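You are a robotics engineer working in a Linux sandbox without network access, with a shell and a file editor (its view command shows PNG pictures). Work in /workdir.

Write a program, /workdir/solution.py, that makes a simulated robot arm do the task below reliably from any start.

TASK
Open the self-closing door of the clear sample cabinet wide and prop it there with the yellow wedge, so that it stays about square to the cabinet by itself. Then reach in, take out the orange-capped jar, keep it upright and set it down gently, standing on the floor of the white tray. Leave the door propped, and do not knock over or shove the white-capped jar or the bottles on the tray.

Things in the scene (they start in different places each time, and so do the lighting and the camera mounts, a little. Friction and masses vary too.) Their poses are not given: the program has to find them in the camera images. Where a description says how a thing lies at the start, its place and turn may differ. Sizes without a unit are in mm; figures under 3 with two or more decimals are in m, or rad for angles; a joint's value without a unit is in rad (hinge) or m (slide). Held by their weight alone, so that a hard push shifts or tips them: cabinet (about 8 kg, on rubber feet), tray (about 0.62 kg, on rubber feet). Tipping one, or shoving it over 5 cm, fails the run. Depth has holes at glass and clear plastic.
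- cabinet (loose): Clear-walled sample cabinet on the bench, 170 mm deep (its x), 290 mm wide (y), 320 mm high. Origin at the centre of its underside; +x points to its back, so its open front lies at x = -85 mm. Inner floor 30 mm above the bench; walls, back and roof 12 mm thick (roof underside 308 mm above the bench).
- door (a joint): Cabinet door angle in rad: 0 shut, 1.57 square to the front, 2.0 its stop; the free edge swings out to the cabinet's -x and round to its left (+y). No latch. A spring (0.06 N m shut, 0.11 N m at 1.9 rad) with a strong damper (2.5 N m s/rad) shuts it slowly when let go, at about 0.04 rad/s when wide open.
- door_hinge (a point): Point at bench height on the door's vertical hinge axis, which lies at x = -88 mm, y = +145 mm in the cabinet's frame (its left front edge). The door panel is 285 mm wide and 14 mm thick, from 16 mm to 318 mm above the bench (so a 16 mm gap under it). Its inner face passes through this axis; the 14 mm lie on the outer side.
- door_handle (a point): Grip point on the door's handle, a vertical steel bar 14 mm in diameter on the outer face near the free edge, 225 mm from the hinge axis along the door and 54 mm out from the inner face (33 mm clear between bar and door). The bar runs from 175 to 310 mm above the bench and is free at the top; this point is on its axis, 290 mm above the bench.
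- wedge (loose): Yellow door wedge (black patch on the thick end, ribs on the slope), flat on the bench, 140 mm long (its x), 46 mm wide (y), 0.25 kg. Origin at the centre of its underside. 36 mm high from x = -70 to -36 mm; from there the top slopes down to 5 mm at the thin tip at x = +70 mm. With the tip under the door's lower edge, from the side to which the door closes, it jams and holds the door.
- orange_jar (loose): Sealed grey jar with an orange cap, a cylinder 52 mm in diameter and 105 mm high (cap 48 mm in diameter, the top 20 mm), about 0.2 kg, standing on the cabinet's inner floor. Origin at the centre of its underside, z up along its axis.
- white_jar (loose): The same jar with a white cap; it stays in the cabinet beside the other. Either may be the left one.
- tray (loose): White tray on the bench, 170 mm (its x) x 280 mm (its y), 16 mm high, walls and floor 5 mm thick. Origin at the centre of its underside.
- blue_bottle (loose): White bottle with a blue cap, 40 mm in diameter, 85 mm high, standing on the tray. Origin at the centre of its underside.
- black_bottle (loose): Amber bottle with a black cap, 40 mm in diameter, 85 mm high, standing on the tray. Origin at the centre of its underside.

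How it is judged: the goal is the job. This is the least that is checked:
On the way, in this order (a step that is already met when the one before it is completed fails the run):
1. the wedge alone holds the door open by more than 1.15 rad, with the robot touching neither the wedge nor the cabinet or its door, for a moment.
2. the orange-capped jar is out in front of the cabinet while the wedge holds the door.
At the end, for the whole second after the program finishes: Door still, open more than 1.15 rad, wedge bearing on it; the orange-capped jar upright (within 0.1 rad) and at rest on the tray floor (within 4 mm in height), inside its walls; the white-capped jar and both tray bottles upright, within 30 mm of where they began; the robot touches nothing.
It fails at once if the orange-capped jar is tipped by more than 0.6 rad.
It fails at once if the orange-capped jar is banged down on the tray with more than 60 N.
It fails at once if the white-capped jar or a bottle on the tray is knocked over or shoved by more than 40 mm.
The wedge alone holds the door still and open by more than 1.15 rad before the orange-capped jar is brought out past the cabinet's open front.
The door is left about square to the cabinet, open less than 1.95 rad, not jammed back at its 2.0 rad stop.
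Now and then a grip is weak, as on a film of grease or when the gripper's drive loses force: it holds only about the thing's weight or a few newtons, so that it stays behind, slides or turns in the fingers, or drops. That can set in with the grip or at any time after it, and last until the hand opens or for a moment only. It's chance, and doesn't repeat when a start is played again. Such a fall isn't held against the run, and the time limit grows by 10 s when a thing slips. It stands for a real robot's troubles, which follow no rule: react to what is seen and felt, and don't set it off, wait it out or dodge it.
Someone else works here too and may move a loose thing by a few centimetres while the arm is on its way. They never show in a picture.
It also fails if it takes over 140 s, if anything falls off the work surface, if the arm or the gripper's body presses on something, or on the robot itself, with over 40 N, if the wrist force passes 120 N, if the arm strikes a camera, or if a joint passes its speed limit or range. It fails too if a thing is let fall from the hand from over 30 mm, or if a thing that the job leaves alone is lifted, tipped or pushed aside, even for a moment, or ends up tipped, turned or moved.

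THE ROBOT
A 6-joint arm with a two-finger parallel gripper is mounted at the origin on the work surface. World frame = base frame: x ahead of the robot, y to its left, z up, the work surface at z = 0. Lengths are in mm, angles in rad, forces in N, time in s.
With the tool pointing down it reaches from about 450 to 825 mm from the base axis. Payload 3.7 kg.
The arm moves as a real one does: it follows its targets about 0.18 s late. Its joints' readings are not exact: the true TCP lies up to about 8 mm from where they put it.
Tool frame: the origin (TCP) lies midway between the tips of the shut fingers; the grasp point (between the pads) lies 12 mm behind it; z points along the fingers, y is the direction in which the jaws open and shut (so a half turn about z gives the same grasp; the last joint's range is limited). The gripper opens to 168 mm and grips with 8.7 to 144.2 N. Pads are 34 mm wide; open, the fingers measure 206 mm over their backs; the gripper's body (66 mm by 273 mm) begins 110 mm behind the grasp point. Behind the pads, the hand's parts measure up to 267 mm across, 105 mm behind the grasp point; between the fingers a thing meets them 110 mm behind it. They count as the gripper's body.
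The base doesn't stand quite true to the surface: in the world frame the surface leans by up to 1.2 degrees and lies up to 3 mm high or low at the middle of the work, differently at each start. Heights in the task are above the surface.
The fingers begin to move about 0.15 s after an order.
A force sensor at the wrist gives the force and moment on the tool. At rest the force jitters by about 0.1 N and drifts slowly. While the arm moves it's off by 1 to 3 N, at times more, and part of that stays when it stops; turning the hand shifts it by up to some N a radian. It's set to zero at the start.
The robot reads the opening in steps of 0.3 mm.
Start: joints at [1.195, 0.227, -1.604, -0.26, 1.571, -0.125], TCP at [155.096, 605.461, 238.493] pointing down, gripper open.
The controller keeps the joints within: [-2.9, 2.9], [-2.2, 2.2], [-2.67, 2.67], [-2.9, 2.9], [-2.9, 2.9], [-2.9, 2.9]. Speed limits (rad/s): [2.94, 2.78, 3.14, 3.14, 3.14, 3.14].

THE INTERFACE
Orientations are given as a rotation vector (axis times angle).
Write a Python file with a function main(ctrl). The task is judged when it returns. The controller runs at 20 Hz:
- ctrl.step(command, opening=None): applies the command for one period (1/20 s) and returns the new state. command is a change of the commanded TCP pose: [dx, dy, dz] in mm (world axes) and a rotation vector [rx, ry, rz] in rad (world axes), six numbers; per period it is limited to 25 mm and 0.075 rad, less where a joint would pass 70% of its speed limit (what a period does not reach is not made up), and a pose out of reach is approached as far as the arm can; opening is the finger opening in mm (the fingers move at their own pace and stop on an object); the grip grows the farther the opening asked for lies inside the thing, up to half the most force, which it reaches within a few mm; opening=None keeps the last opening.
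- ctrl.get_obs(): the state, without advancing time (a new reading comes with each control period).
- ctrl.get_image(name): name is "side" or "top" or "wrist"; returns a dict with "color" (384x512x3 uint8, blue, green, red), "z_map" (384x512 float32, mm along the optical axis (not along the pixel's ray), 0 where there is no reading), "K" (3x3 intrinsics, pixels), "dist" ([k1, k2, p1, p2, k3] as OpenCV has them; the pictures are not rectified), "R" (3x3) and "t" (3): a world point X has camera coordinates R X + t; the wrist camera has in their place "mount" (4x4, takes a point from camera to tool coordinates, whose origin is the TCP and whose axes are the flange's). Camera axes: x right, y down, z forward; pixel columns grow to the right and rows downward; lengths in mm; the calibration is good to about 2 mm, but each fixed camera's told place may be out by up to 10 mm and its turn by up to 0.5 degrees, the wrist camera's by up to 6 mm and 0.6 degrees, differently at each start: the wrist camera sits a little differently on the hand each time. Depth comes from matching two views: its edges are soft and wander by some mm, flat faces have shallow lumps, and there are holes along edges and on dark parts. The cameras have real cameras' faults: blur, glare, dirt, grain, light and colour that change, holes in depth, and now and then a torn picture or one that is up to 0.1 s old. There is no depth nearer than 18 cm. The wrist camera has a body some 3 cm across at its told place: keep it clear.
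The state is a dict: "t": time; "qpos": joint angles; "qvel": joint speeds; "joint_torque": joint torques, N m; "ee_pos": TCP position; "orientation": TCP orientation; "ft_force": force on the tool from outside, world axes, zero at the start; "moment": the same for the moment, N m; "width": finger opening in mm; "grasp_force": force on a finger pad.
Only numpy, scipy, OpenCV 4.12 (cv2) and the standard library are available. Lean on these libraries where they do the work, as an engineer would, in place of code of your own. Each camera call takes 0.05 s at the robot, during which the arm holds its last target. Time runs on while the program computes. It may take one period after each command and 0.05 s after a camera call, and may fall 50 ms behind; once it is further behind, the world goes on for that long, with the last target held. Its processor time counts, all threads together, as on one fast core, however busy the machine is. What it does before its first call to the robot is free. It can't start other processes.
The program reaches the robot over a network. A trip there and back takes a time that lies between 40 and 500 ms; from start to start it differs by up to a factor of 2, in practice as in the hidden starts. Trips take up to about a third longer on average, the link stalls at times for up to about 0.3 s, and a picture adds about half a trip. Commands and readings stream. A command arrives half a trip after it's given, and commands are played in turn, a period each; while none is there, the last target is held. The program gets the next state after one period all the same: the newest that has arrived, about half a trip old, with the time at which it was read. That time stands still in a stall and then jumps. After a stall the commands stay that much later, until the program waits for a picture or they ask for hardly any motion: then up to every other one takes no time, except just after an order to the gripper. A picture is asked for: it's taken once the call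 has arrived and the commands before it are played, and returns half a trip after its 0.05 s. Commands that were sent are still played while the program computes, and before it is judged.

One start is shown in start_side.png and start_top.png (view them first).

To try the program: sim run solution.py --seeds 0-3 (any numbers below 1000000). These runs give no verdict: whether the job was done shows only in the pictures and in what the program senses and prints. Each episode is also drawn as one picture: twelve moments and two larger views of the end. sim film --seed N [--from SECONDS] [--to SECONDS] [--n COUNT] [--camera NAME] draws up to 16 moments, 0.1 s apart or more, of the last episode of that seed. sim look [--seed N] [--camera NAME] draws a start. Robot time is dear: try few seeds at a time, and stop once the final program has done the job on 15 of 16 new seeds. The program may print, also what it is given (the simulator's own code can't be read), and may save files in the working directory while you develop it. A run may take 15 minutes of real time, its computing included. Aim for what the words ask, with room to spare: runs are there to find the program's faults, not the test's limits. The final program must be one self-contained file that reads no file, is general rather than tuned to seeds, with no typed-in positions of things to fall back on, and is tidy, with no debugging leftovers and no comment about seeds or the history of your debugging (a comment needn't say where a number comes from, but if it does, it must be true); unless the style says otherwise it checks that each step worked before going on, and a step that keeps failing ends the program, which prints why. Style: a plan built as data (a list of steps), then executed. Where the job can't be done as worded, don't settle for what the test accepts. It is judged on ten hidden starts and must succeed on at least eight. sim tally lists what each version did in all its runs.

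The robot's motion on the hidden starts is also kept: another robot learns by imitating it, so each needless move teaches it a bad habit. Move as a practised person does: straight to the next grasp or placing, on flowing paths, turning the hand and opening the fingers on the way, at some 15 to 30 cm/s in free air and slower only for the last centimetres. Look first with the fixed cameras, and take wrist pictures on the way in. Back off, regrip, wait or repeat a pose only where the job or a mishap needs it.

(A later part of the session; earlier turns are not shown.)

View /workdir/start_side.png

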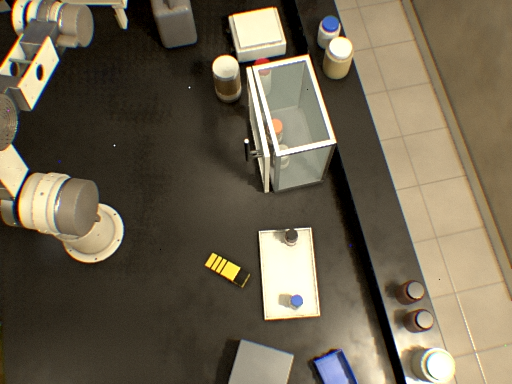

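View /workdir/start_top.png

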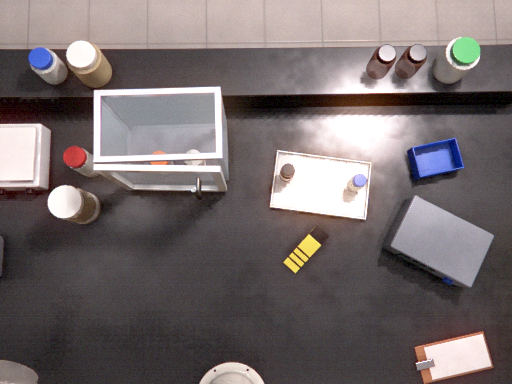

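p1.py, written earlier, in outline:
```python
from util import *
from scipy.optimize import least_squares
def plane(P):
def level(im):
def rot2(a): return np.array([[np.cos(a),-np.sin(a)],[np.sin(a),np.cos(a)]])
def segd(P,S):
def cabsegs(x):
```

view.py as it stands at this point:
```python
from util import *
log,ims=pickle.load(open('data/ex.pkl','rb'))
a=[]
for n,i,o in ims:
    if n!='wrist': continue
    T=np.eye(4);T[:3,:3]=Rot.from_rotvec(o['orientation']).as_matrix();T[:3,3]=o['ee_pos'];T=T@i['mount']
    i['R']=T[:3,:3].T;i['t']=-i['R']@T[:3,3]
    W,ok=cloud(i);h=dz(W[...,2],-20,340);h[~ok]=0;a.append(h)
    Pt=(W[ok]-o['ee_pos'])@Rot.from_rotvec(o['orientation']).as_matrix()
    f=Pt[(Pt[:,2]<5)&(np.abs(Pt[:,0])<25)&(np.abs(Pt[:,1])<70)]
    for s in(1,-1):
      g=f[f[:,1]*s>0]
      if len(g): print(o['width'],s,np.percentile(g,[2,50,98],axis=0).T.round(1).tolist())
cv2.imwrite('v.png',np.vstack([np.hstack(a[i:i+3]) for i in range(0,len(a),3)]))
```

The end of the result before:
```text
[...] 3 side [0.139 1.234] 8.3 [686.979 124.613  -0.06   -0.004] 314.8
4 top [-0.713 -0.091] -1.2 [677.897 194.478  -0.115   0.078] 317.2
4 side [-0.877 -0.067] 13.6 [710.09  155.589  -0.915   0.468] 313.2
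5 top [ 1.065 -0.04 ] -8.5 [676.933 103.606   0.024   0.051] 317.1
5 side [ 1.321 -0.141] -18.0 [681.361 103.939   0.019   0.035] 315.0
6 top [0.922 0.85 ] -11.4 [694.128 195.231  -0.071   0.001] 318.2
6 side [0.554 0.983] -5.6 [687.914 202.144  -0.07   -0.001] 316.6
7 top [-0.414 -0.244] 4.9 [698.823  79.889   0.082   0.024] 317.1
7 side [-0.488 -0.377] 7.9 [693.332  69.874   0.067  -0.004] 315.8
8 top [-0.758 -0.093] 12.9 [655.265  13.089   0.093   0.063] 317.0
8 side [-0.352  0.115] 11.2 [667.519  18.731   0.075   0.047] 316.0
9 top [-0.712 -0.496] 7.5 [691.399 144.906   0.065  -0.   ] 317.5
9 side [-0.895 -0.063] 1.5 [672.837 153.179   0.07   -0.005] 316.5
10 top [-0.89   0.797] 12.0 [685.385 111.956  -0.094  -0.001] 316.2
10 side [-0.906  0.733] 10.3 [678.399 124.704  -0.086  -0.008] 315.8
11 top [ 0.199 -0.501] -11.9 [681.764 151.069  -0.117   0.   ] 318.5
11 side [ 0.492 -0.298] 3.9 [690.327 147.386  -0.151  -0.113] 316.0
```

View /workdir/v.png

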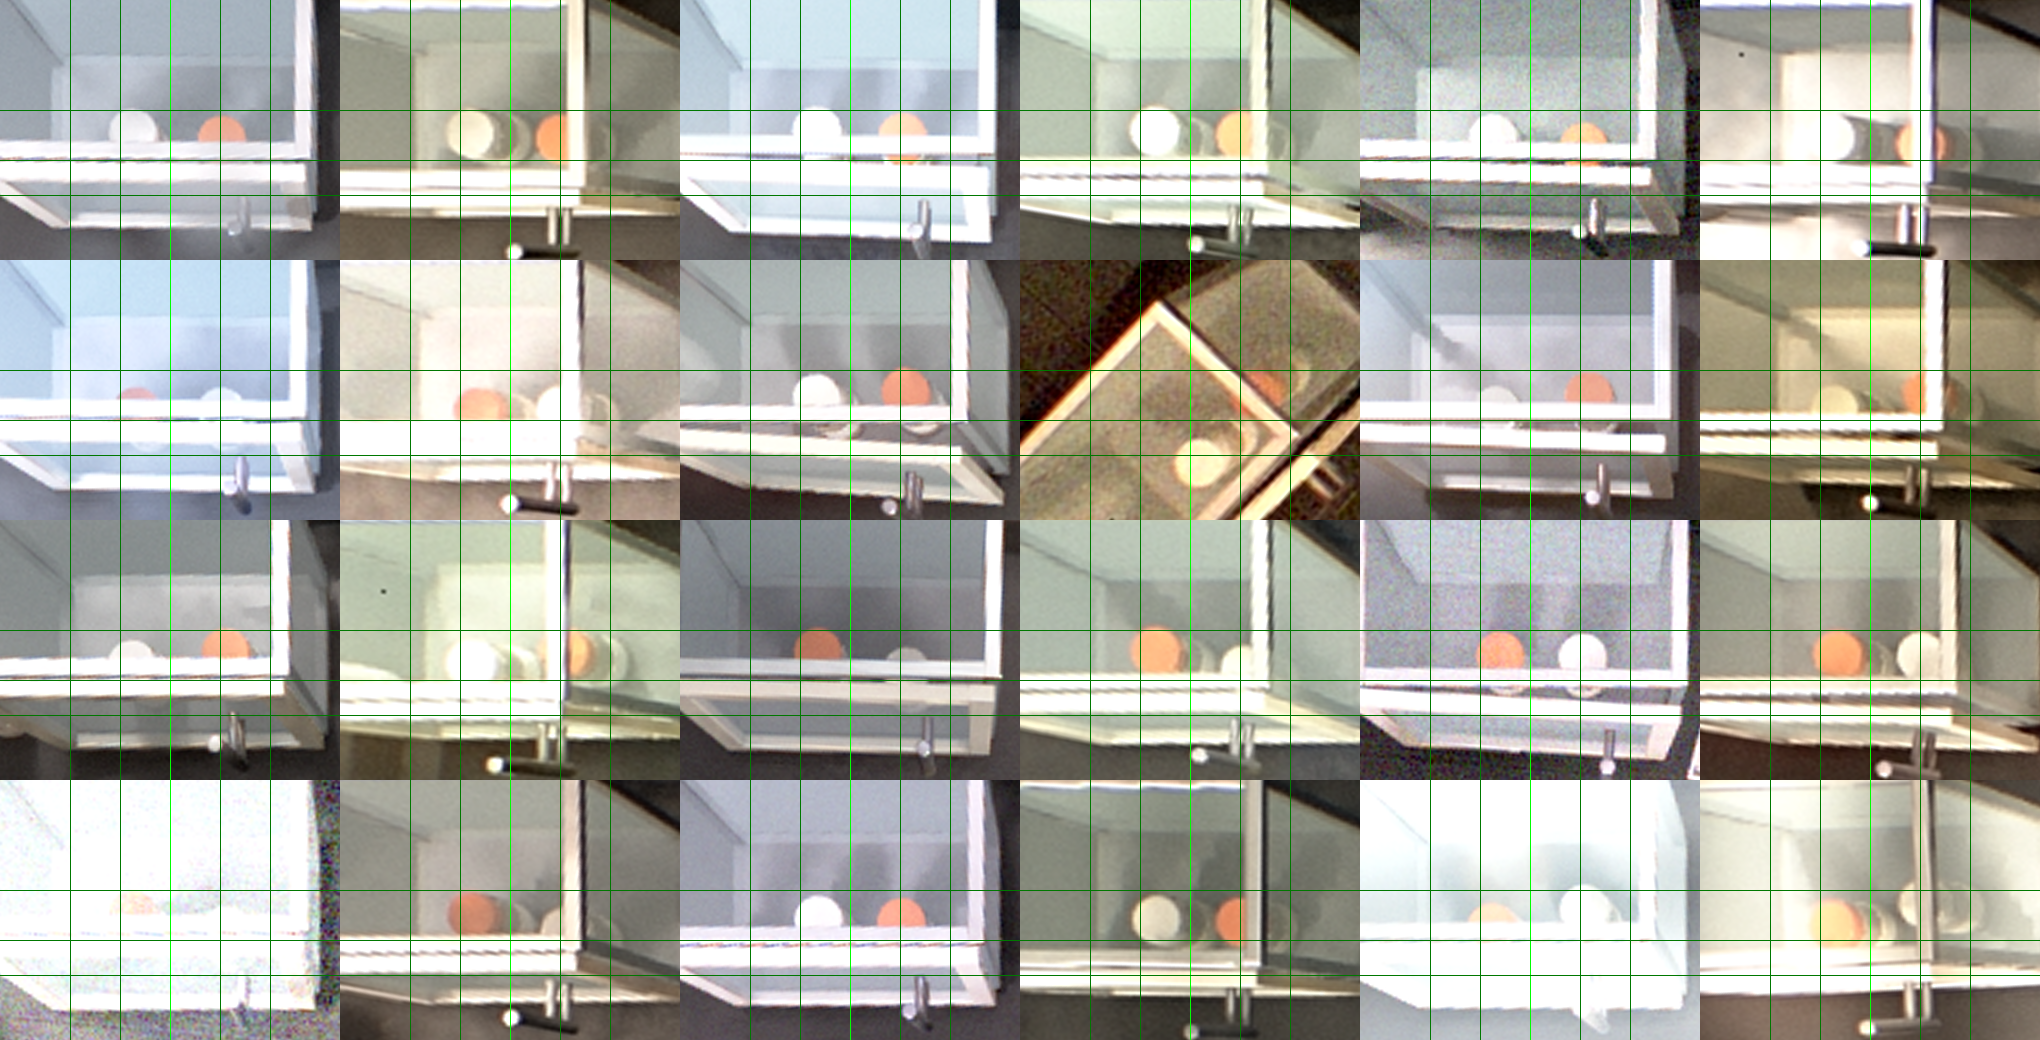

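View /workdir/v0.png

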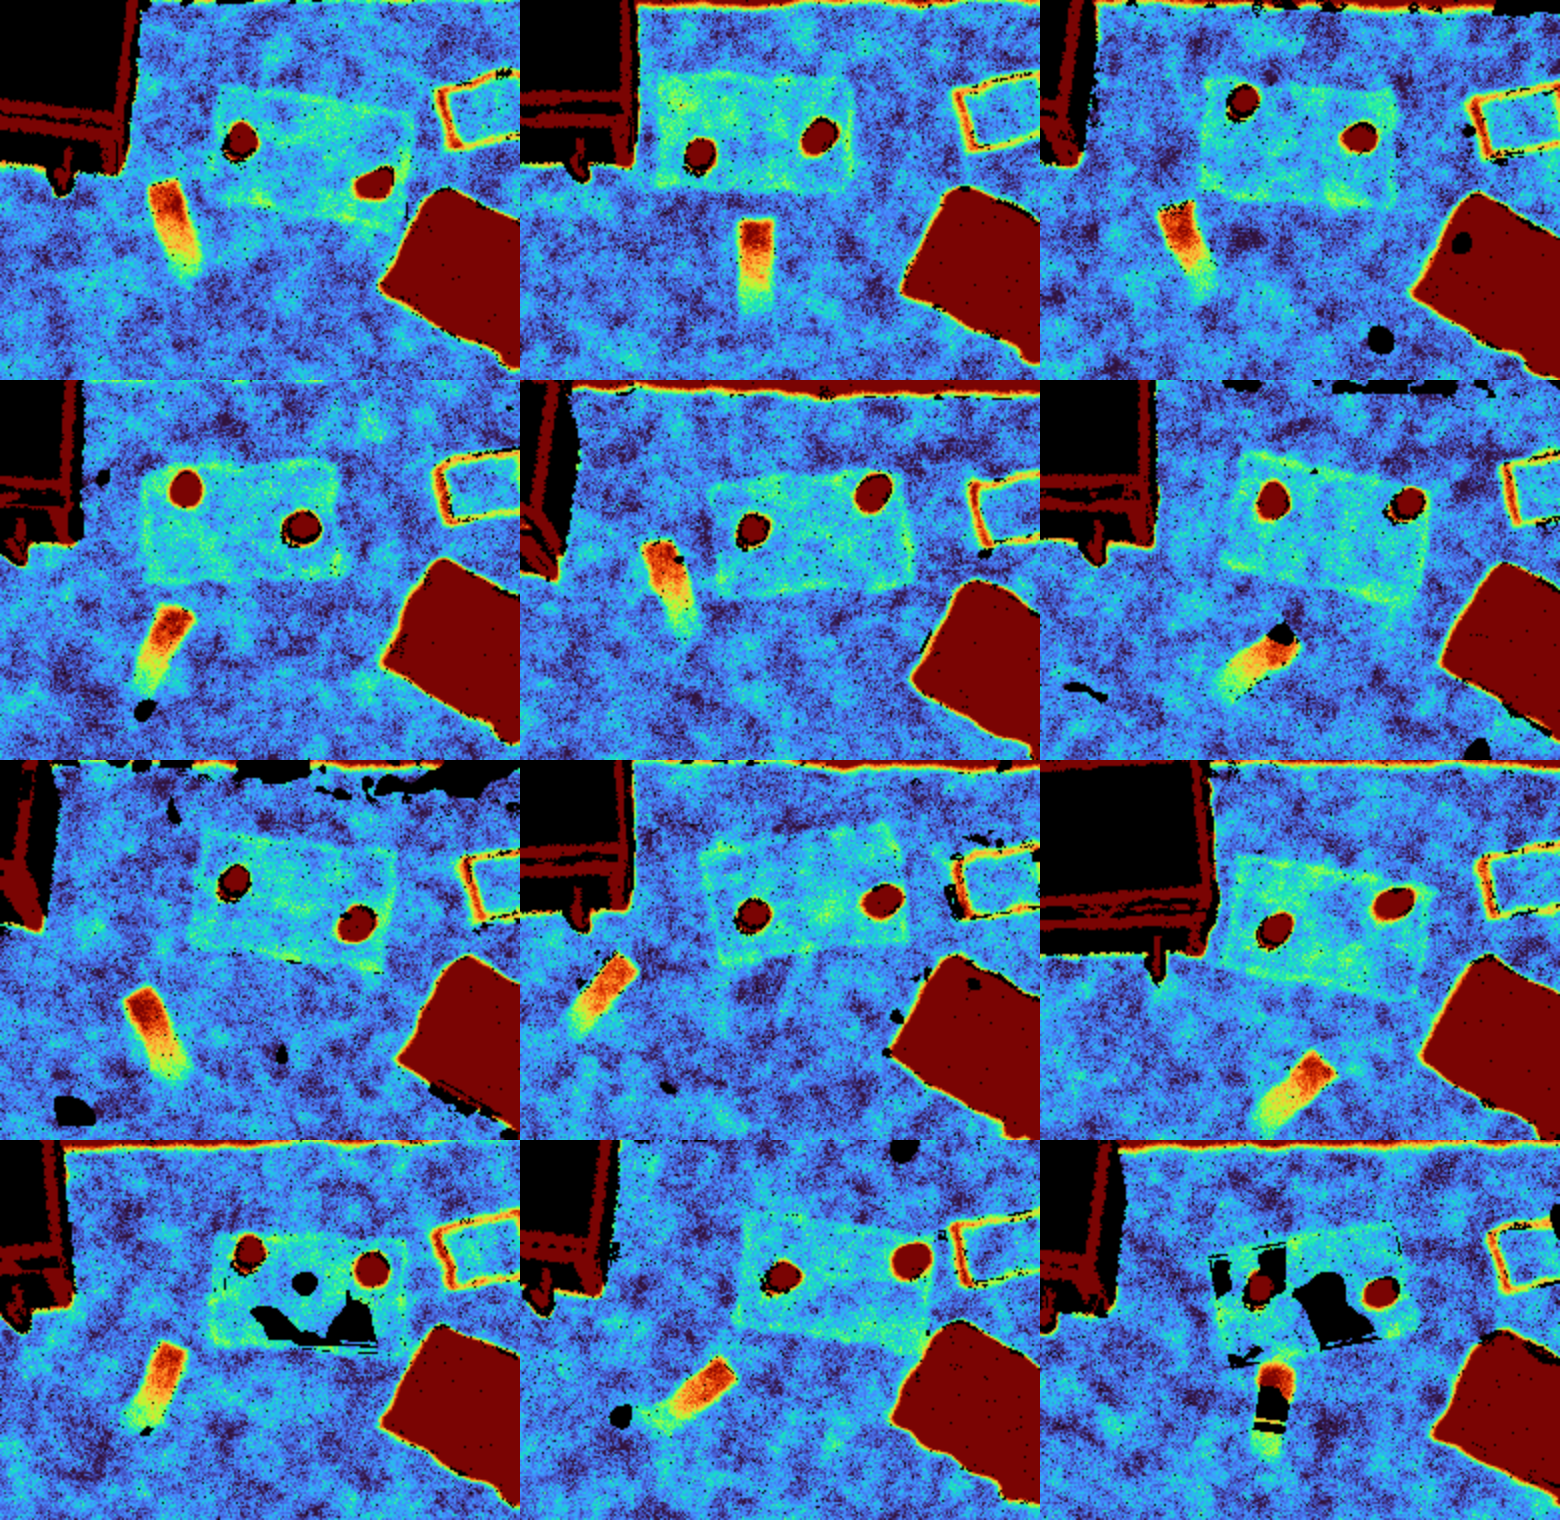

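```bash
cd /workdir; cat > view.py <<'E'
from p1 import *
log,ims=pickle.load(open('data/ex.pkl','rb'))
rows=[]
for n,i,o in ims:
    if n=='wrist': continue
    W,ok=cloud(i);Pt=(W[ok]-o['ee_pos'])@Rot.from_rotvec(o['orientation']).as_matrix();C=i['color'][ok]
    m=(np.abs(Pt[:,1])<170)&(Pt[:,0]<100)&(Pt[:,0]>-330)&(Pt[:,2]<5)&(Pt[:,2]>-440);Pt=Pt[m];C=C[m]
    r=[]
    for a,b,oa,ob,w in((0,2,330,440,430),(1,2,170,440,340)):
        im=np.zeros((460,w,3),np.uint8)
        for k in range(-400,401,50):
            cv2.line(im,(k+oa,0),(k+oa,460),(0,70+80*(k==0),0));cv2.line(im,(0,k+ob),(w,k+ob),(0,70+80*(k==0),0))
        for p in Pt: cv2.circle(im,(int(p[a]+oa),int(p[b]+ob)),1,(255,255,255))
        r.append(im)
    rows.append(np.hstack(r))
cv2.imwrite('v.png',np.vstack([np.hstack(rows[i:i+2]) for i in(0,2,4)]))
w=[i for n,i,o in ims if n=='wrist']
cv2.imwrite('v0.png',np.vstack([cv2.resize(w[3]['color'][190:340,:],None,fx=3,fy=3,interpolation=2),np.hstack([cv2.resize(ims[k][1]['color'][a:a+192,b:b+256],None,fx=3,fy=3,interpolation=2) for k,a,b in((5,170,80),(6,50,40))])]))
for s in range(12):
    d=load(s);i=d['wrist'];i['R']=i['mount'][:3,:3].T;i['t']=-i['R']@i['mount'][:3,3]
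    W,ok=cloud(i);P=W[ok];f=P[(P[:,2]<12)&(np.abs(P[:,0])<30)&(np.abs(P[:,1])<125)&(np.abs(P[:,1])>70)]
    r=[]
    for sg in(1,-1):
        g=f[f[:,1]*sg>0]; h=g[(g[:,2]>-25)]; xf=np.percentile(h[:,0],75); face=h[np.abs(h[:,0]-xf)<2.5]
        r+= [len(h),xf,np.percentile(face[:,1],3),np.percentile(face[:,1],97),np.percentile(face[:,2],97)]
    print(np.round(r,1))
E
python3 view.py
```

View /workdir/v.png

View /workdir/v0.png

```text
[ 932.    12.5   86.5  104.3   -2.4 1212.    10.9 -100.5  -81.4   -1.5]
[ 798.    13.8   80.6   97.8   -3.8 1259.    11.8 -106.8  -86.     1.1]
[ 929.    11.    86.6  104.4   -0.4 1475.    11.  -100.2  -81.1    1.7]
[ 965.    19.7   85.3  104.3    1.  1400.    19.6 -101.2  -80.3    2.3]
[1115.    16.5   84.5  103.5    3.4 1513.    14.9 -102.9  -82.2    3. ]
[ 849.    15.9   85.   102.7   -0.6 1145.    14.4 -103.1  -82.4   -2.6]
[ 887.    15.2   83.3  101.3   -2.6 1280.    13.1 -104.5  -84.2    0.8]
[ 808.    13.2   83.2  101.1   -3.5 1349.    13.5 -104.8  -84.2    1.4]
[ 820.    14.2   86.5  105.3   -0.9 1089.    13.7 -102.5  -80.7   -2.8]
[ 857.    15.8   87.5  105.5   -0.2 1248.    15.2 -100.2  -79.5   -1.9]
[1036.    11.7   80.8   99.     1.4 1452.    11.2 -106.3  -87.1    0.6]
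[ 989.    10.    87.5  105.8    0.8 1513.     9.9 -100.1  -80.6    4.1]
```

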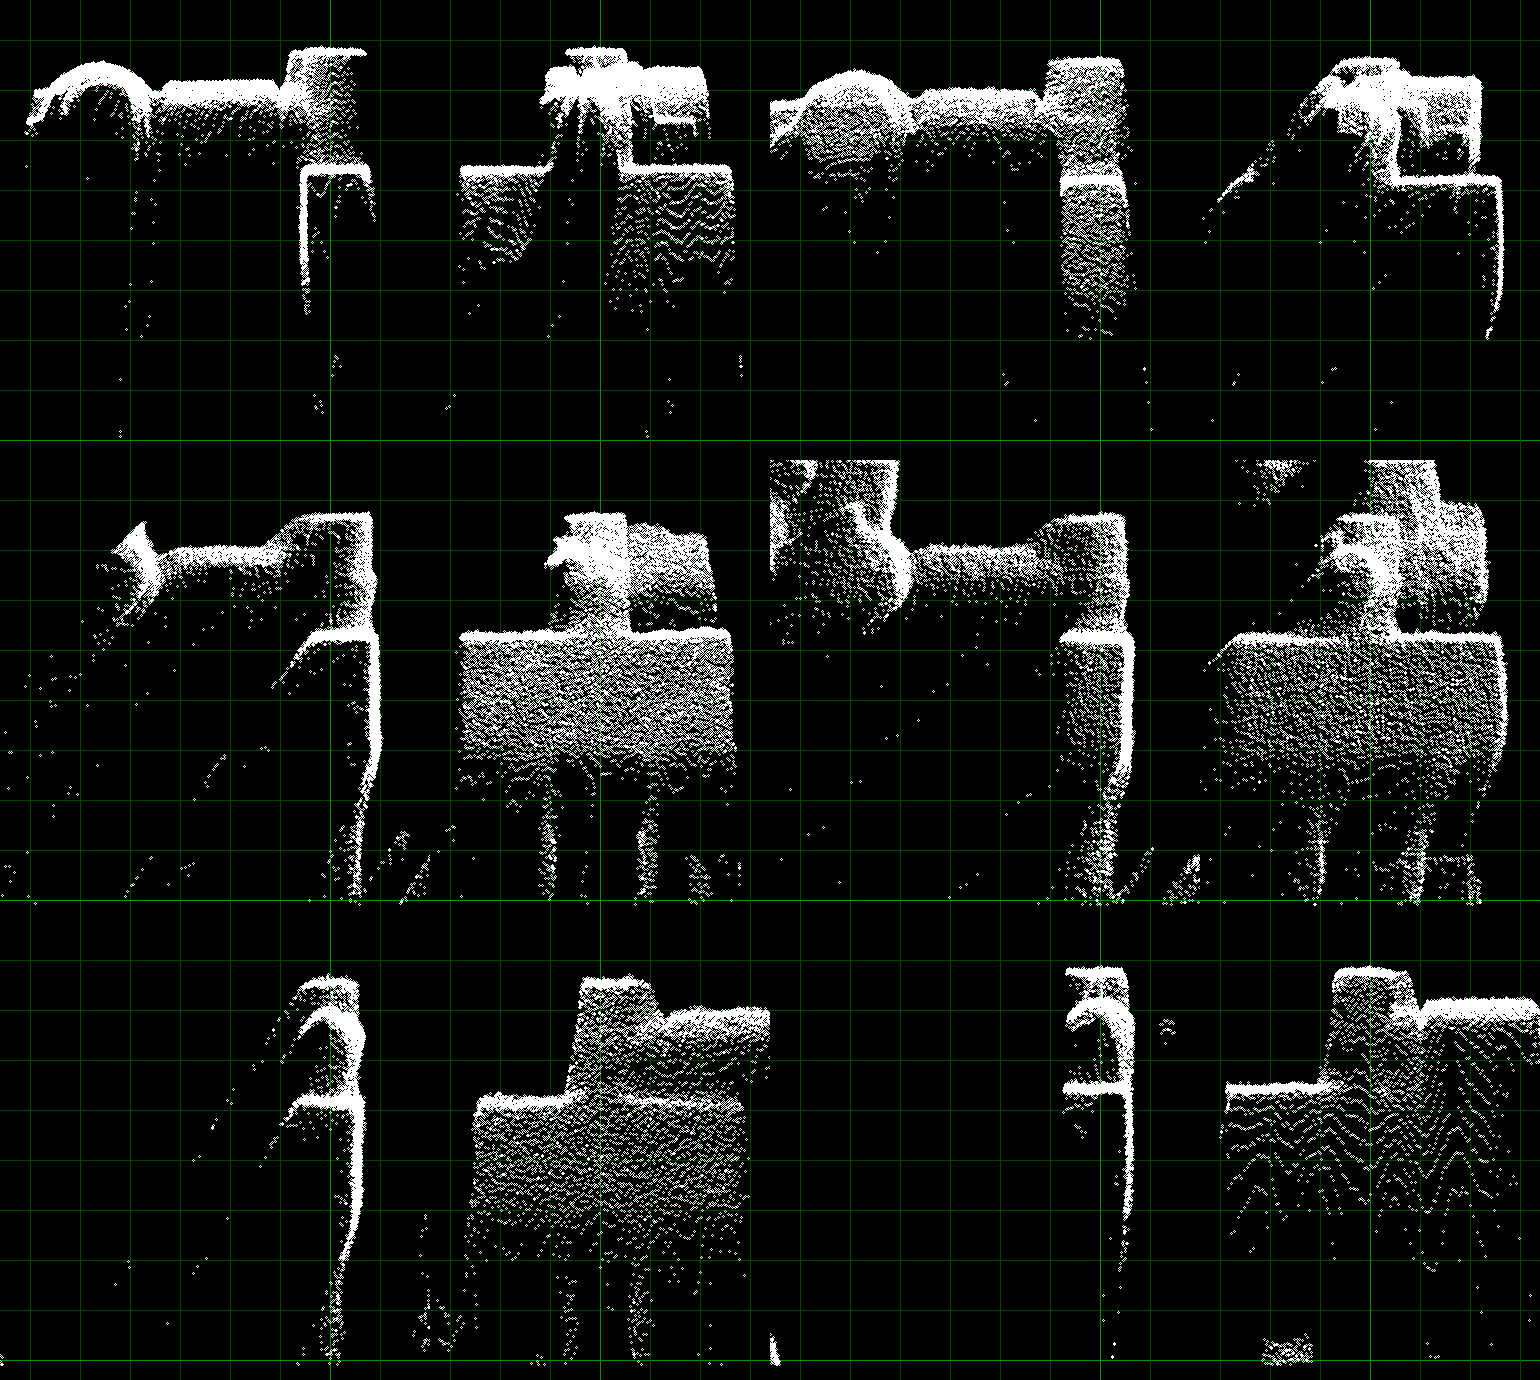

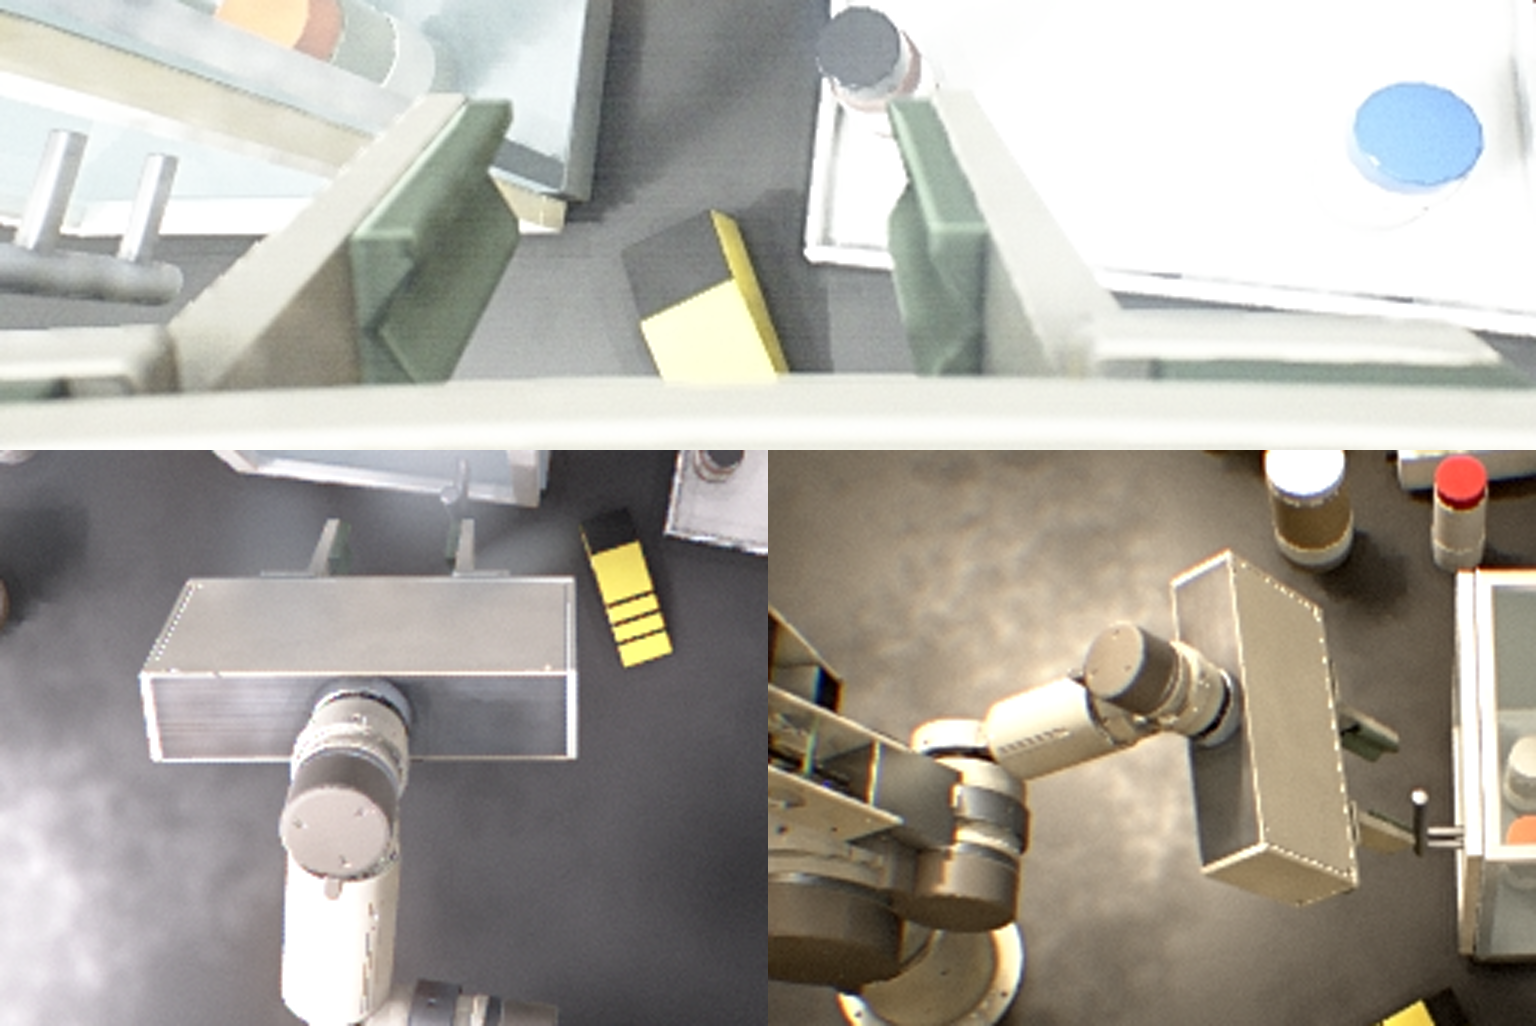

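```bash
cd /workdir; cat > g1.py <<'E'
from p1 import *
def ori(yaw,tilt=0): return (Rot.from_euler('z',yaw)*Rot.from_euler('y',-tilt)*Rot.from_euler('x',np.pi)).as_matrix()
def ik(p,R):
    w=p-313.39*R[:,2]; q1=np.arctan2(w[1],w[0])-np.arcsin(78/np.hypot(*w[:2]))
    R1=Rot.from_euler('z',q1).as_matrix(); a=R1.T@R[:,2]; w=R1.T@w
    ph=np.arctan2(-a[0],-a[2]); r=w[0]-230.16*np.cos(ph); z=w[2]+230.16*np.sin(ph)-309.58
    q3=-np.arccos(np.clip((r*r+z*z-334.6**2-325.74**2)/(2*334.6*325.74),-1,1))
    q2=np.arctan2(r,z)+np.arctan2(325.74*np.sin(q3),334.6+325.74*np.cos(q3))
    return np.array([q1,q2,q3,ph+np.pi/2-q2+q3,np.arcsin(a[1])+np.pi/2,r,z+309.58])
def box(lo,hi,s=8):
    g=np.meshgrid(*[np.linspace(a,b,int((b-a)/s)+2) for a,b in zip(lo,hi)],indexing='ij'); P=np.stack(g,-1).reshape(-1,3)
    return P[((P==lo)|(P==hi)).any(1)]
def sdb(P,lo,hi):
    d=np.maximum(np.array(lo)-P,P-np.array(hi)); return np.linalg.norm(np.maximum(d,0),axis=1)+np.minimum(d.max(1),0)
def sdc(P,c,r,z):
    d=np.c_[np.linalg.norm(P[:,:2]-c,axis=1)-r,P[:,2]-z]; return np.linalg.norm(np.maximum(d,0),axis=1)+np.minimum(d.max(1),0)
w=66
H={'body':box([-33,-137,-262],[33,137,-120]),'fing':np.vstack([box([-17,w/2,-120],[17,w/2+20,0],5),box([-17,-w/2-20,-120],[17,-w/2,0],5)]),'cam':box([71,5,-236],[101,35,-206])}
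def clear(j,wj,yaw,t,zg,door,dep=12):
    R=ori(yaw,t);p=np.r_[j,zg]+dep*R[:,2];o={}
    for k,v in H.items():
        P=v@R.T+p
        o[k+'cab']=min(sdb(P,[-85,133,0],[85,145,320]).min(),sdb(P,[-85,-145,0],[85,-133,320]).min(),sdb(P,[-85,-145,308],[85,145,320]).min())
        D=np.c_[(P[:,:2]-[-88,145])@rot2(-door),P[:,2]]
        o[k+'door']=sdb(D,[-14,-285,16],[0,0,318]).min()
        o[k+'jar']=min(sdc(P,wj,26,115).min(),sdc(P,wj,24,135).min())
    return o,p
if __name__=='__main__':
 for j,wj in(([-25,36],[-25,-52]),([-25,-52],[-25,36]),([-18,40],[-40,-45]),([-18,-55],[-38,33])):
  for door in(1.57,1.7):
   for zg in (100,115):
    for t in(.8,.9,1.0,1.1):
     best=max(((min((o:=clear(j,wj,y,t,zg,door))[0].values()),y,o) for y in np.arange(-.5,.7,.05)),key=lambda a:a[0])
     c,y,(o,p)=best
     print(j,door,zg,t,'yaw %.2f c %.1f'%(y,c),{k:round(v) for k,v in o.items() if v<c+6},ik(p+[685,110,0],ori(y,t)).round(2),ik(p+[585,110,15],ori(y,t))[[2,3,5,6]].round(2))
E
python3 g1.py
```

```text
[-25, 36] 1.57 100 0.8 yaw 0.35 c -2.3 {'bodycab': 1, 'bodydoor': -1, 'fingjar': 4, 'camcab': -2} [ -0.01   1.05  -2.09  -2.34   1.83 290.06 150.38] [ -2.4   -2.65 189.66 165.5 ]
[-25, 36] 1.57 100 0.9 yaw 0.35 c 1.2 {'bodycab': 1, 'bodydoor': 2, 'fingjar': 4} [ -0.03   1.18  -2.03  -2.5    1.87 286.6  112.36] [ -2.33  -2.84 185.66 127.62]
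[-25, 36] 1.57 100 1.0 yaw 0.35 c 1.2 {'bodycab': 1, 'bodydoor': 5, 'fingjar': 4} [ -0.05   1.3   -1.95  -2.64   1.9  287.23  73.91] [ -2.24  -2.98 185.73  89.28]
[-25, 36] 1.57 100 1.1 yaw 0.30 c 2.1 {'bodycab': 7, 'bodydoor': 2, 'fingjar': 5} [ -0.03   1.43  -1.83  -2.77   1.86 292.36  33.99] [ -2.12  -3.1  191.4   49.14]
[-25, 36] 1.57 115 0.8 yaw 0.35 c -2.5 {'bodycab': 1, 'bodydoor': -1, 'camcab': -2} [ -0.01   1.    -2.12  -2.31   1.83 290.06 165.38] [ -2.43  -2.62 189.66 180.5 ]
[-25, 36] 1.57 115 0.9 yaw 0.35 c 1.2 {'bodycab': 1, 'bodydoor': 2, 'fingjar': 4} [ -0.03   1.13  -2.06  -2.48   1.87 286.6  127.36] [ -2.37  -2.81 185.66 142.62]
[-25, 36] 1.57 115 1.0 yaw 0.35 c 1.2 {'bodycab': 1, 'bodydoor': 5, 'fingjar': 4} [ -0.05   1.26  -1.98  -2.63   1.9  287.23  88.91] [ -2.28  -2.96 185.73 104.28]
[-25, 36] 1.57 115 1.1 yaw 0.30 c 2.1 {'bodycab': 7, 'bodydoor': 2, 'fingjar': 5} [ -0.03   1.38  -1.87  -2.76   1.86 292.36  48.99] [ -2.16  -3.09 191.4   64.14]
[-25, 36] 1.7 100 0.8 yaw 0.30 c -1.9 {'bodydoor': -2, 'camcab': 0} [  0.01   1.06  -2.09  -2.35   1.78 290.32 148.35] [ -2.4   -2.67 190.58 163.29]
[-25, 36] 1.7 100 0.9 yaw 0.30 c 2.1 {'bodycab': 7, 'bodydoor': 2, 'fingjar': 5} [ -0.     1.19  -2.03  -2.52   1.81 286.97 110.39] [ -2.32  -2.85 186.84 125.42]
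[-25, 36] 1.7 100 1.0 yaw 0.30 c 5.1 {'bodycab': 7, 'bodydoor': 6, 'fingjar': 5} [ -0.02   1.31  -1.94  -2.66   1.84 287.62  72.13] [ -2.23  -2.99 187.07  87.24]
[-25, 36] 1.7 100 1.1 yaw 0.30 c 5.1 {'bodycab': 7, 'bodydoor': 9, 'fingjar': 5} [ -0.03   1.43  -1.83  -2.77   1.86 292.36  33.99] [ -2.12  -3.1  191.4   49.14]
[-25, 36] 1.7 115 0.8 yaw 0.30 c -1.9 {'bodydoor': -2, 'camcab': 0} [  0.01   1.    -2.11  -2.33   1.78 290.32 163.35] [ -2.43  -2.63 190.58 178.29]
[-25, 36] 1.7 115 0.9 yaw 0.30 c 2.1 {'bodycab': 7, 'bodydoor': 2, 'fingjar': 5} [ -0.     1.14  -2.06  -2.5    1.81 286.97 125.39] [ -2.36  -2.82 186.84 140.42]
[-25, 36] 1.7 115 1.0 yaw 0.30 c 5.1 {'bodycab': 7, 'bodydoor': 6, 'fingjar': 5} [ -0.02   1.26  -1.98  -2.64   1.84 287.62  87.13] [ -2.27  -2.98 187.07 102.24]
[-25, 36] 1.7 115 1.1 yaw 0.30 c 5.1 {'bodycab': 7, 'bodydoor': 9, 'fingjar': 5} [ -0.03   1.38  -1.87  -2.76   1.86 292.36  48.99] [ -2.16  -3.09 191.4   64.14]
[-25, -52] 1.57 100 0.8 yaw -0.15 c 7.3 {'bodycab': 7, 'fingjar': 8, 'camcab': 9} [  0.03   1.06  -2.09  -2.38   1.44 286.88 146.15] [ -2.4   -2.7  187.43 161.27]
[-25, -52] 1.57 100 0.9 yaw -0.10 c 8.6 {'bodycab': 13, 'fingjar': 9} [  0.01   1.2   -2.03  -2.56   1.49 282.18 107.47] [ -2.33  -2.89 182.36 122.49]
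[-25, -52] 1.57 100 1.0 yaw -0.00 c 9.0 {'bodycab': 13, 'fingjar': 9} [ -0.05   1.32  -1.96  -2.71   1.61 278.57  69.24] [ -2.24  -3.05 177.37  84.29]
[-25, -52] 1.57 100 1.1 yaw -0.00 c 9.0 {'fingjar': 9} [ -0.05   1.44  -1.85  -2.82   1.62 283.4   31.64] [ -2.13  -3.15 182.1   46.69]
[-25, -52] 1.57 115 0.8 yaw -0.15 c 7.3 {'bodycab': 7, 'fingjar': 8, 'camcab': 9} [  0.03   1.01  -2.12  -2.35   1.44 286.88 161.15] [ -2.43  -2.66 187.43 176.27]
[-25, -52] 1.57 115 0.9 yaw -0.10 c 8.6 {'bodycab': 13, 'fingjar': 9} [  0.01   1.15  -2.07  -2.54   1.49 282.18 122.47] [ -2.36  -2.87 182.36 137.49]
[-25, -52] 1.57 115 1.0 yaw -0.00 c 9.0 {'bodycab': 13, 'fingjar': 9} [ -0.05   1.27  -1.99  -2.7    1.61 278.57  84.24] [ -2.28  -3.04 177.37  99.29]
[-25, -52] 1.57 115 1.1 yaw -0.00 c 9.0 {'fingjar': 9} [ -0.05   1.39  -1.89  -2.81   1.62 283.4   46.64] [ -2.17  -3.15 182.1   61.69]
[-25, -52] 1.7 100 0.8 yaw -0.15 c 7.3 {'bodycab': 7, 'fingjar': 8, 'camcab': 9} [  0.03   1.06  -2.09  -2.38   1.44 286.88 146.15] [ -2.4   -2.7  187.43 161.27]
[-25, -52] 1.7 100 0.9 yaw -0.10 c 8.6 {'bodycab': 13, 'fingjar': 9} [  0.01   1.2   -2.03  -2.56   1.49 282.18 107.47] [ -2.33  -2.89 182.36 122.49]
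[-25, -52] 1.7 100 1.0 yaw -0.00 c 9.0 {'bodycab': 13, 'fingjar': 9} [ -0.05   1.32  -1.96  -2.71   1.61 278.57  69.24] [ -2.24  -3.05 177.37  84.29]
[-25, -52] 1.7 100 1.1 yaw -0.00 c 9.0 {'fingjar': 9} [ -0.05   1.44  -1.85  -2.82   1.62 283.4   31.64] [ -2.13  -3.15 182.1   46.69]
[-25, -52] 1.7 115 0.8 yaw -0.15 c 7.3 {'bodycab': 7, 'fingjar': 8, 'camcab': 9} [  0.03   1.01  -2.12  -2.35   1.44 286.88 161.15] [ -2.43  -2.66 187.43 176.27]
[-25, -52] 1.7 115 0.9 yaw -0.10 c 8.6 {'bodycab': 13, 'fingjar': 9} [  0.01   1.15  -2.07  -2.54   1.49 282.18 122.47] [ -2.36  -2.87 182.36 137.49]
[-25, -52] 1.7 115 1.0 yaw -0.00 c 9.0 {'bodycab': 13, 'fingjar': 9} [ -0.05   1.27  -1.99  -2.7    1.61 278.57  84.24] [ -2.28  -3.04 177.37  99.29]
[-25, -52] 1.7 115 1.1 yaw -0.00 c 9.0 {'fingjar': 9} [ -0.05   1.39  -1.89  -2.81   1.62 283.4   46.64] [ -2.17  -3.15 182.1   61.69]
[-18, 40] 1.57 100 0.8 yaw 0.35 c -5.0 {'bodydoor': -5, 'fingjar': -5, 'camcab': -5} [ -0.     1.05  -2.07  -2.32   1.82 297.98 150.11] [ -2.38  -2.62 197.84 165.15]
[-18, 40] 1.57 100 0.9 yaw 0.35 c -4.7 {'bodydoor': -2, 'fingjar': -5} [ -0.02   1.18  -2.01  -2.48   1.86 294.56 112.08] [ -2.31  -2.81 193.93 127.25]
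[-18, 40] 1.57 100 1.0 yaw 0.30 c -4.3 {'bodydoor': -4, 'fingjar': -4} [ -0.01   1.31  -1.92  -2.63   1.83 295.6   71.95] [ -2.21  -2.96 195.38  86.99]
[-18, 40] 1.57 100 1.1 yaw 0.30 c -4.3 {'bodydoor': -2, 'fingjar': -4} [ -0.02   1.43  -1.81  -2.74   1.85 300.35  33.84] [ -2.1   -3.07 199.76  48.93]
[-18, 40] 1.57 115 0.8 yaw 0.40 c -3.9 {'bodycab': -3, 'bodydoor': 0, 'fingjar': -3, 'camcab': -4} [ -0.03   0.99  -2.09  -2.27   1.87 298.08 167.56] [ -2.42  -2.57 197.31 182.83]
[-18, 40] 1.57 115 0.9 yaw 0.35 c -4.4 {'bodydoor': -2, 'fingjar': -4} [ -0.02   1.13  -2.04  -2.46   1.86 294.56 127.08] [ -2.35  -2.78 193.93 142.25]
[-18, 40] 1.57 115 1.0 yaw 0.30 c -4.3 {'bodydoor': -4, 'fingjar': -2} [ -0.01   1.26  -1.95  -2.62   1.83 295.6   86.95] [ -2.25  -2.95 195.38 101.99]
[-18, 40] 1.57 115 1.1 yaw 0.30 c -2.3 {'bodydoor': -2, 'fingjar': -2} [ -0.02   1.38  -1.85  -2.74   1.85 300.35  48.84] [ -2.14  -3.06 199.76  63.93]
[-18, 40] 1.7 100 0.8 yaw 0.35 c -4.8 {'bodydoor': -1, 'fingjar': -5, 'camcab': -5} [ -0.     1.05  -2.07  -2.32   1.82 297.98 150.11] [ -2.38  -2.62 197.84 165.15]
[-18, 40] 1.7 100 0.9 yaw 0.30 c -3.1 {'bodydoor': -3, 'fingjar': -3} [  0.01   1.18  -2.    -2.5    1.8  294.93 110.19] [ -2.3   -2.82 195.08 125.16]
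[-18, 40] 1.7 100 1.0 yaw 0.30 c -4.3 {'bodydoor': 1, 'fingjar': -4} [ -0.01   1.31  -1.92  -2.63   1.83 295.6   71.95] [ -2.21  -2.96 195.38  86.99]
[-18, 40] 1.7 100 1.1 yaw 0.25 c -2.1 {'bodydoor': -2, 'fingjar': -2} [  0.01   1.43  -1.81  -2.75   1.78 301.1   32.8 ] [ -2.09  -3.07 201.54  47.76]
[-18, 40] 1.7 115 0.8 yaw 0.35 c -3.9 {'bodydoor': -1, 'fingjar': -3, 'camcab': -4} [ -0.     1.    -2.09  -2.29   1.82 297.98 165.11] [ -2.41  -2.59 197.84 180.15]
[-18, 40] 1.7 115 0.9 yaw 0.30 c -2.8 {'bodydoor': -3, 'fingjar': -2} [  0.01   1.14  -2.03  -2.47   1.8  294.93 125.19] [ -2.34  -2.79 195.08 140.16]
[-18, 40] 1.7 115 1.0 yaw 0.30 c -2.3 {'bodydoor': 1, 'fingjar': -2} [ -0.01   1.26  -1.95  -2.62   1.83 295.6   86.95] [ -2.25  -2.95 195.38 101.99]
[-18, 40] 1.7 115 1.1 yaw 0.25 c -2.1 {'bodydoor': -2, 'fingjar': -1} [  0.01   1.38  -1.84  -2.74   1.78 301.1   47.8 ] [ -2.13  -3.07 201.54  62.76]
[-18, -55] 1.57 100 0.8 yaw -0.20 c 1.5 {'bodycab': 4, 'fingjar': 3, 'camcab': 1} [  0.04   1.06  -2.07  -2.34   1.4  296.14 147.3 ] [ -2.38  -2.65 196.95 162.55]
[-18, -55] 1.57 100 0.9 yaw -0.10 c 5.6 {'bodycab': 6, 'fingjar': 7} [  0.     1.2   -2.02  -2.54   1.49 288.67 107.42] [ -2.31  -2.87 188.7  122.42]
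[-18, -55] 1.57 100 1.0 yaw -0.05 c 7.9 {'bodycab': 10, 'fingjar': 8} [ -0.03   1.32  -1.93  -2.68   1.55 287.5   69.19] [ -2.22  -3.02 186.93  84.18]
[-18, -55] 1.57 100 1.1 yaw 0.05 c 9.9 {'bodycab': 10, 'fingjar': 10} [ -0.09   1.44  -1.84  -2.8    1.7  288.    32.02] [ -2.13  -3.14 185.7   47.23]
[-18, -55] 1.57 115 0.8 yaw -0.20 c 3.0 {'bodycab': 4, 'fingjar': 5, 'camcab': 3} [  0.04   1.01  -2.09  -2.32   1.4  296.14 162.3 ] [ -2.41  -2.61 196.95 177.55]
[-18, -55] 1.57 115 0.9 yaw -0.10 c 5.6 {'bodycab': 6, 'fingjar': 7} [  0.     1.15  -2.05  -2.52   1.49 288.67 122.42] [ -2.35  -2.84 188.7  137.42]
[-18, -55] 1.57 115 1.0 yaw -0.05 c 7.9 {'bodycab': 10, 'fingjar': 8} [ -0.03   1.27  -1.97  -2.67   1.55 287.5   84.19] [ -2.26  -3.   186.93  99.18]
[-18, -55] 1.57 115 1.1 yaw 0.05 c 9.9 {'bodycab': 10, 'fingjar': 10} [ -0.09   1.39  -1.88  -2.79   1.7  288.    47.02] [ -2.17  -3.13 185.7   62.23]
[-18, -55] 1.7 100 0.8 yaw -0.20 c 1.5 {'bodycab': 4, 'fingjar': 3, 'camcab': 1} [  0.04   1.06  -2.07  -2.34   1.4  296.14 147.3 ] [ -2.38  -2.65 196.95 162.55]
[-18, -55] 1.7 100 0.9 yaw -0.10 c 5.6 {'bodycab': 6, 'fingjar': 7} [  0.     1.2   -2.02  -2.54   1.49 288.67 107.42] [ -2.31  -2.87 188.7  122.42]
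[-18, -55] 1.7 100 1.0 yaw -0.05 c 7.9 {'bodycab': 10, 'fingjar': 8} [ -0.03   1.32  -1.93  -2.68   1.55 287.5   69.19] [ -2.22  -3.02 186.93  84.18]
[-18, -55] 1.7 100 1.1 yaw 0.05 c 9.9 {'bodycab': 10, 'fingjar': 10} [ -0.09   1.44  -1.84  -2.8    1.7  288.    32.02] [ -2.13  -3.14 185.7   47.23]
[-18, -55] 1.7 115 0.8 yaw -0.20 c 3.0 {'bodycab': 4, 'fingjar': 5, 'camcab': 3} [  0.04   1.01  -2.09  -2.32   1.4  296.14 162.3 ] [ -2.41  -2.61 196.95 177.55]
[-18, -55] 1.7 115 0.9 yaw -0.10 c 5.6 {'bodycab': 6, 'fingjar': 7} [  0.     1.15  -2.05  -2.52   1.49 288.67 122.42] [ -2.35  -2.84 188.7  137.42]
[-18, -55] 1.7 115 1.0 yaw -0.05 c 7.9 {'bodycab': 10, 'fingjar': 8} [ -0.03   1.27  -1.97  -2.67   1.55 287.5   84.19] [ -2.26  -3.   186.93  99.18]
[-18, -55] 1.7 115 1.1 yaw 0.05 c 9.9 {'bodycab': 10, 'fingjar': 10} [ -0.09   1.39  -1.88  -2.79   1.7  288.    47.02] [ -2.17  -3.13 185.7   62.23]
```

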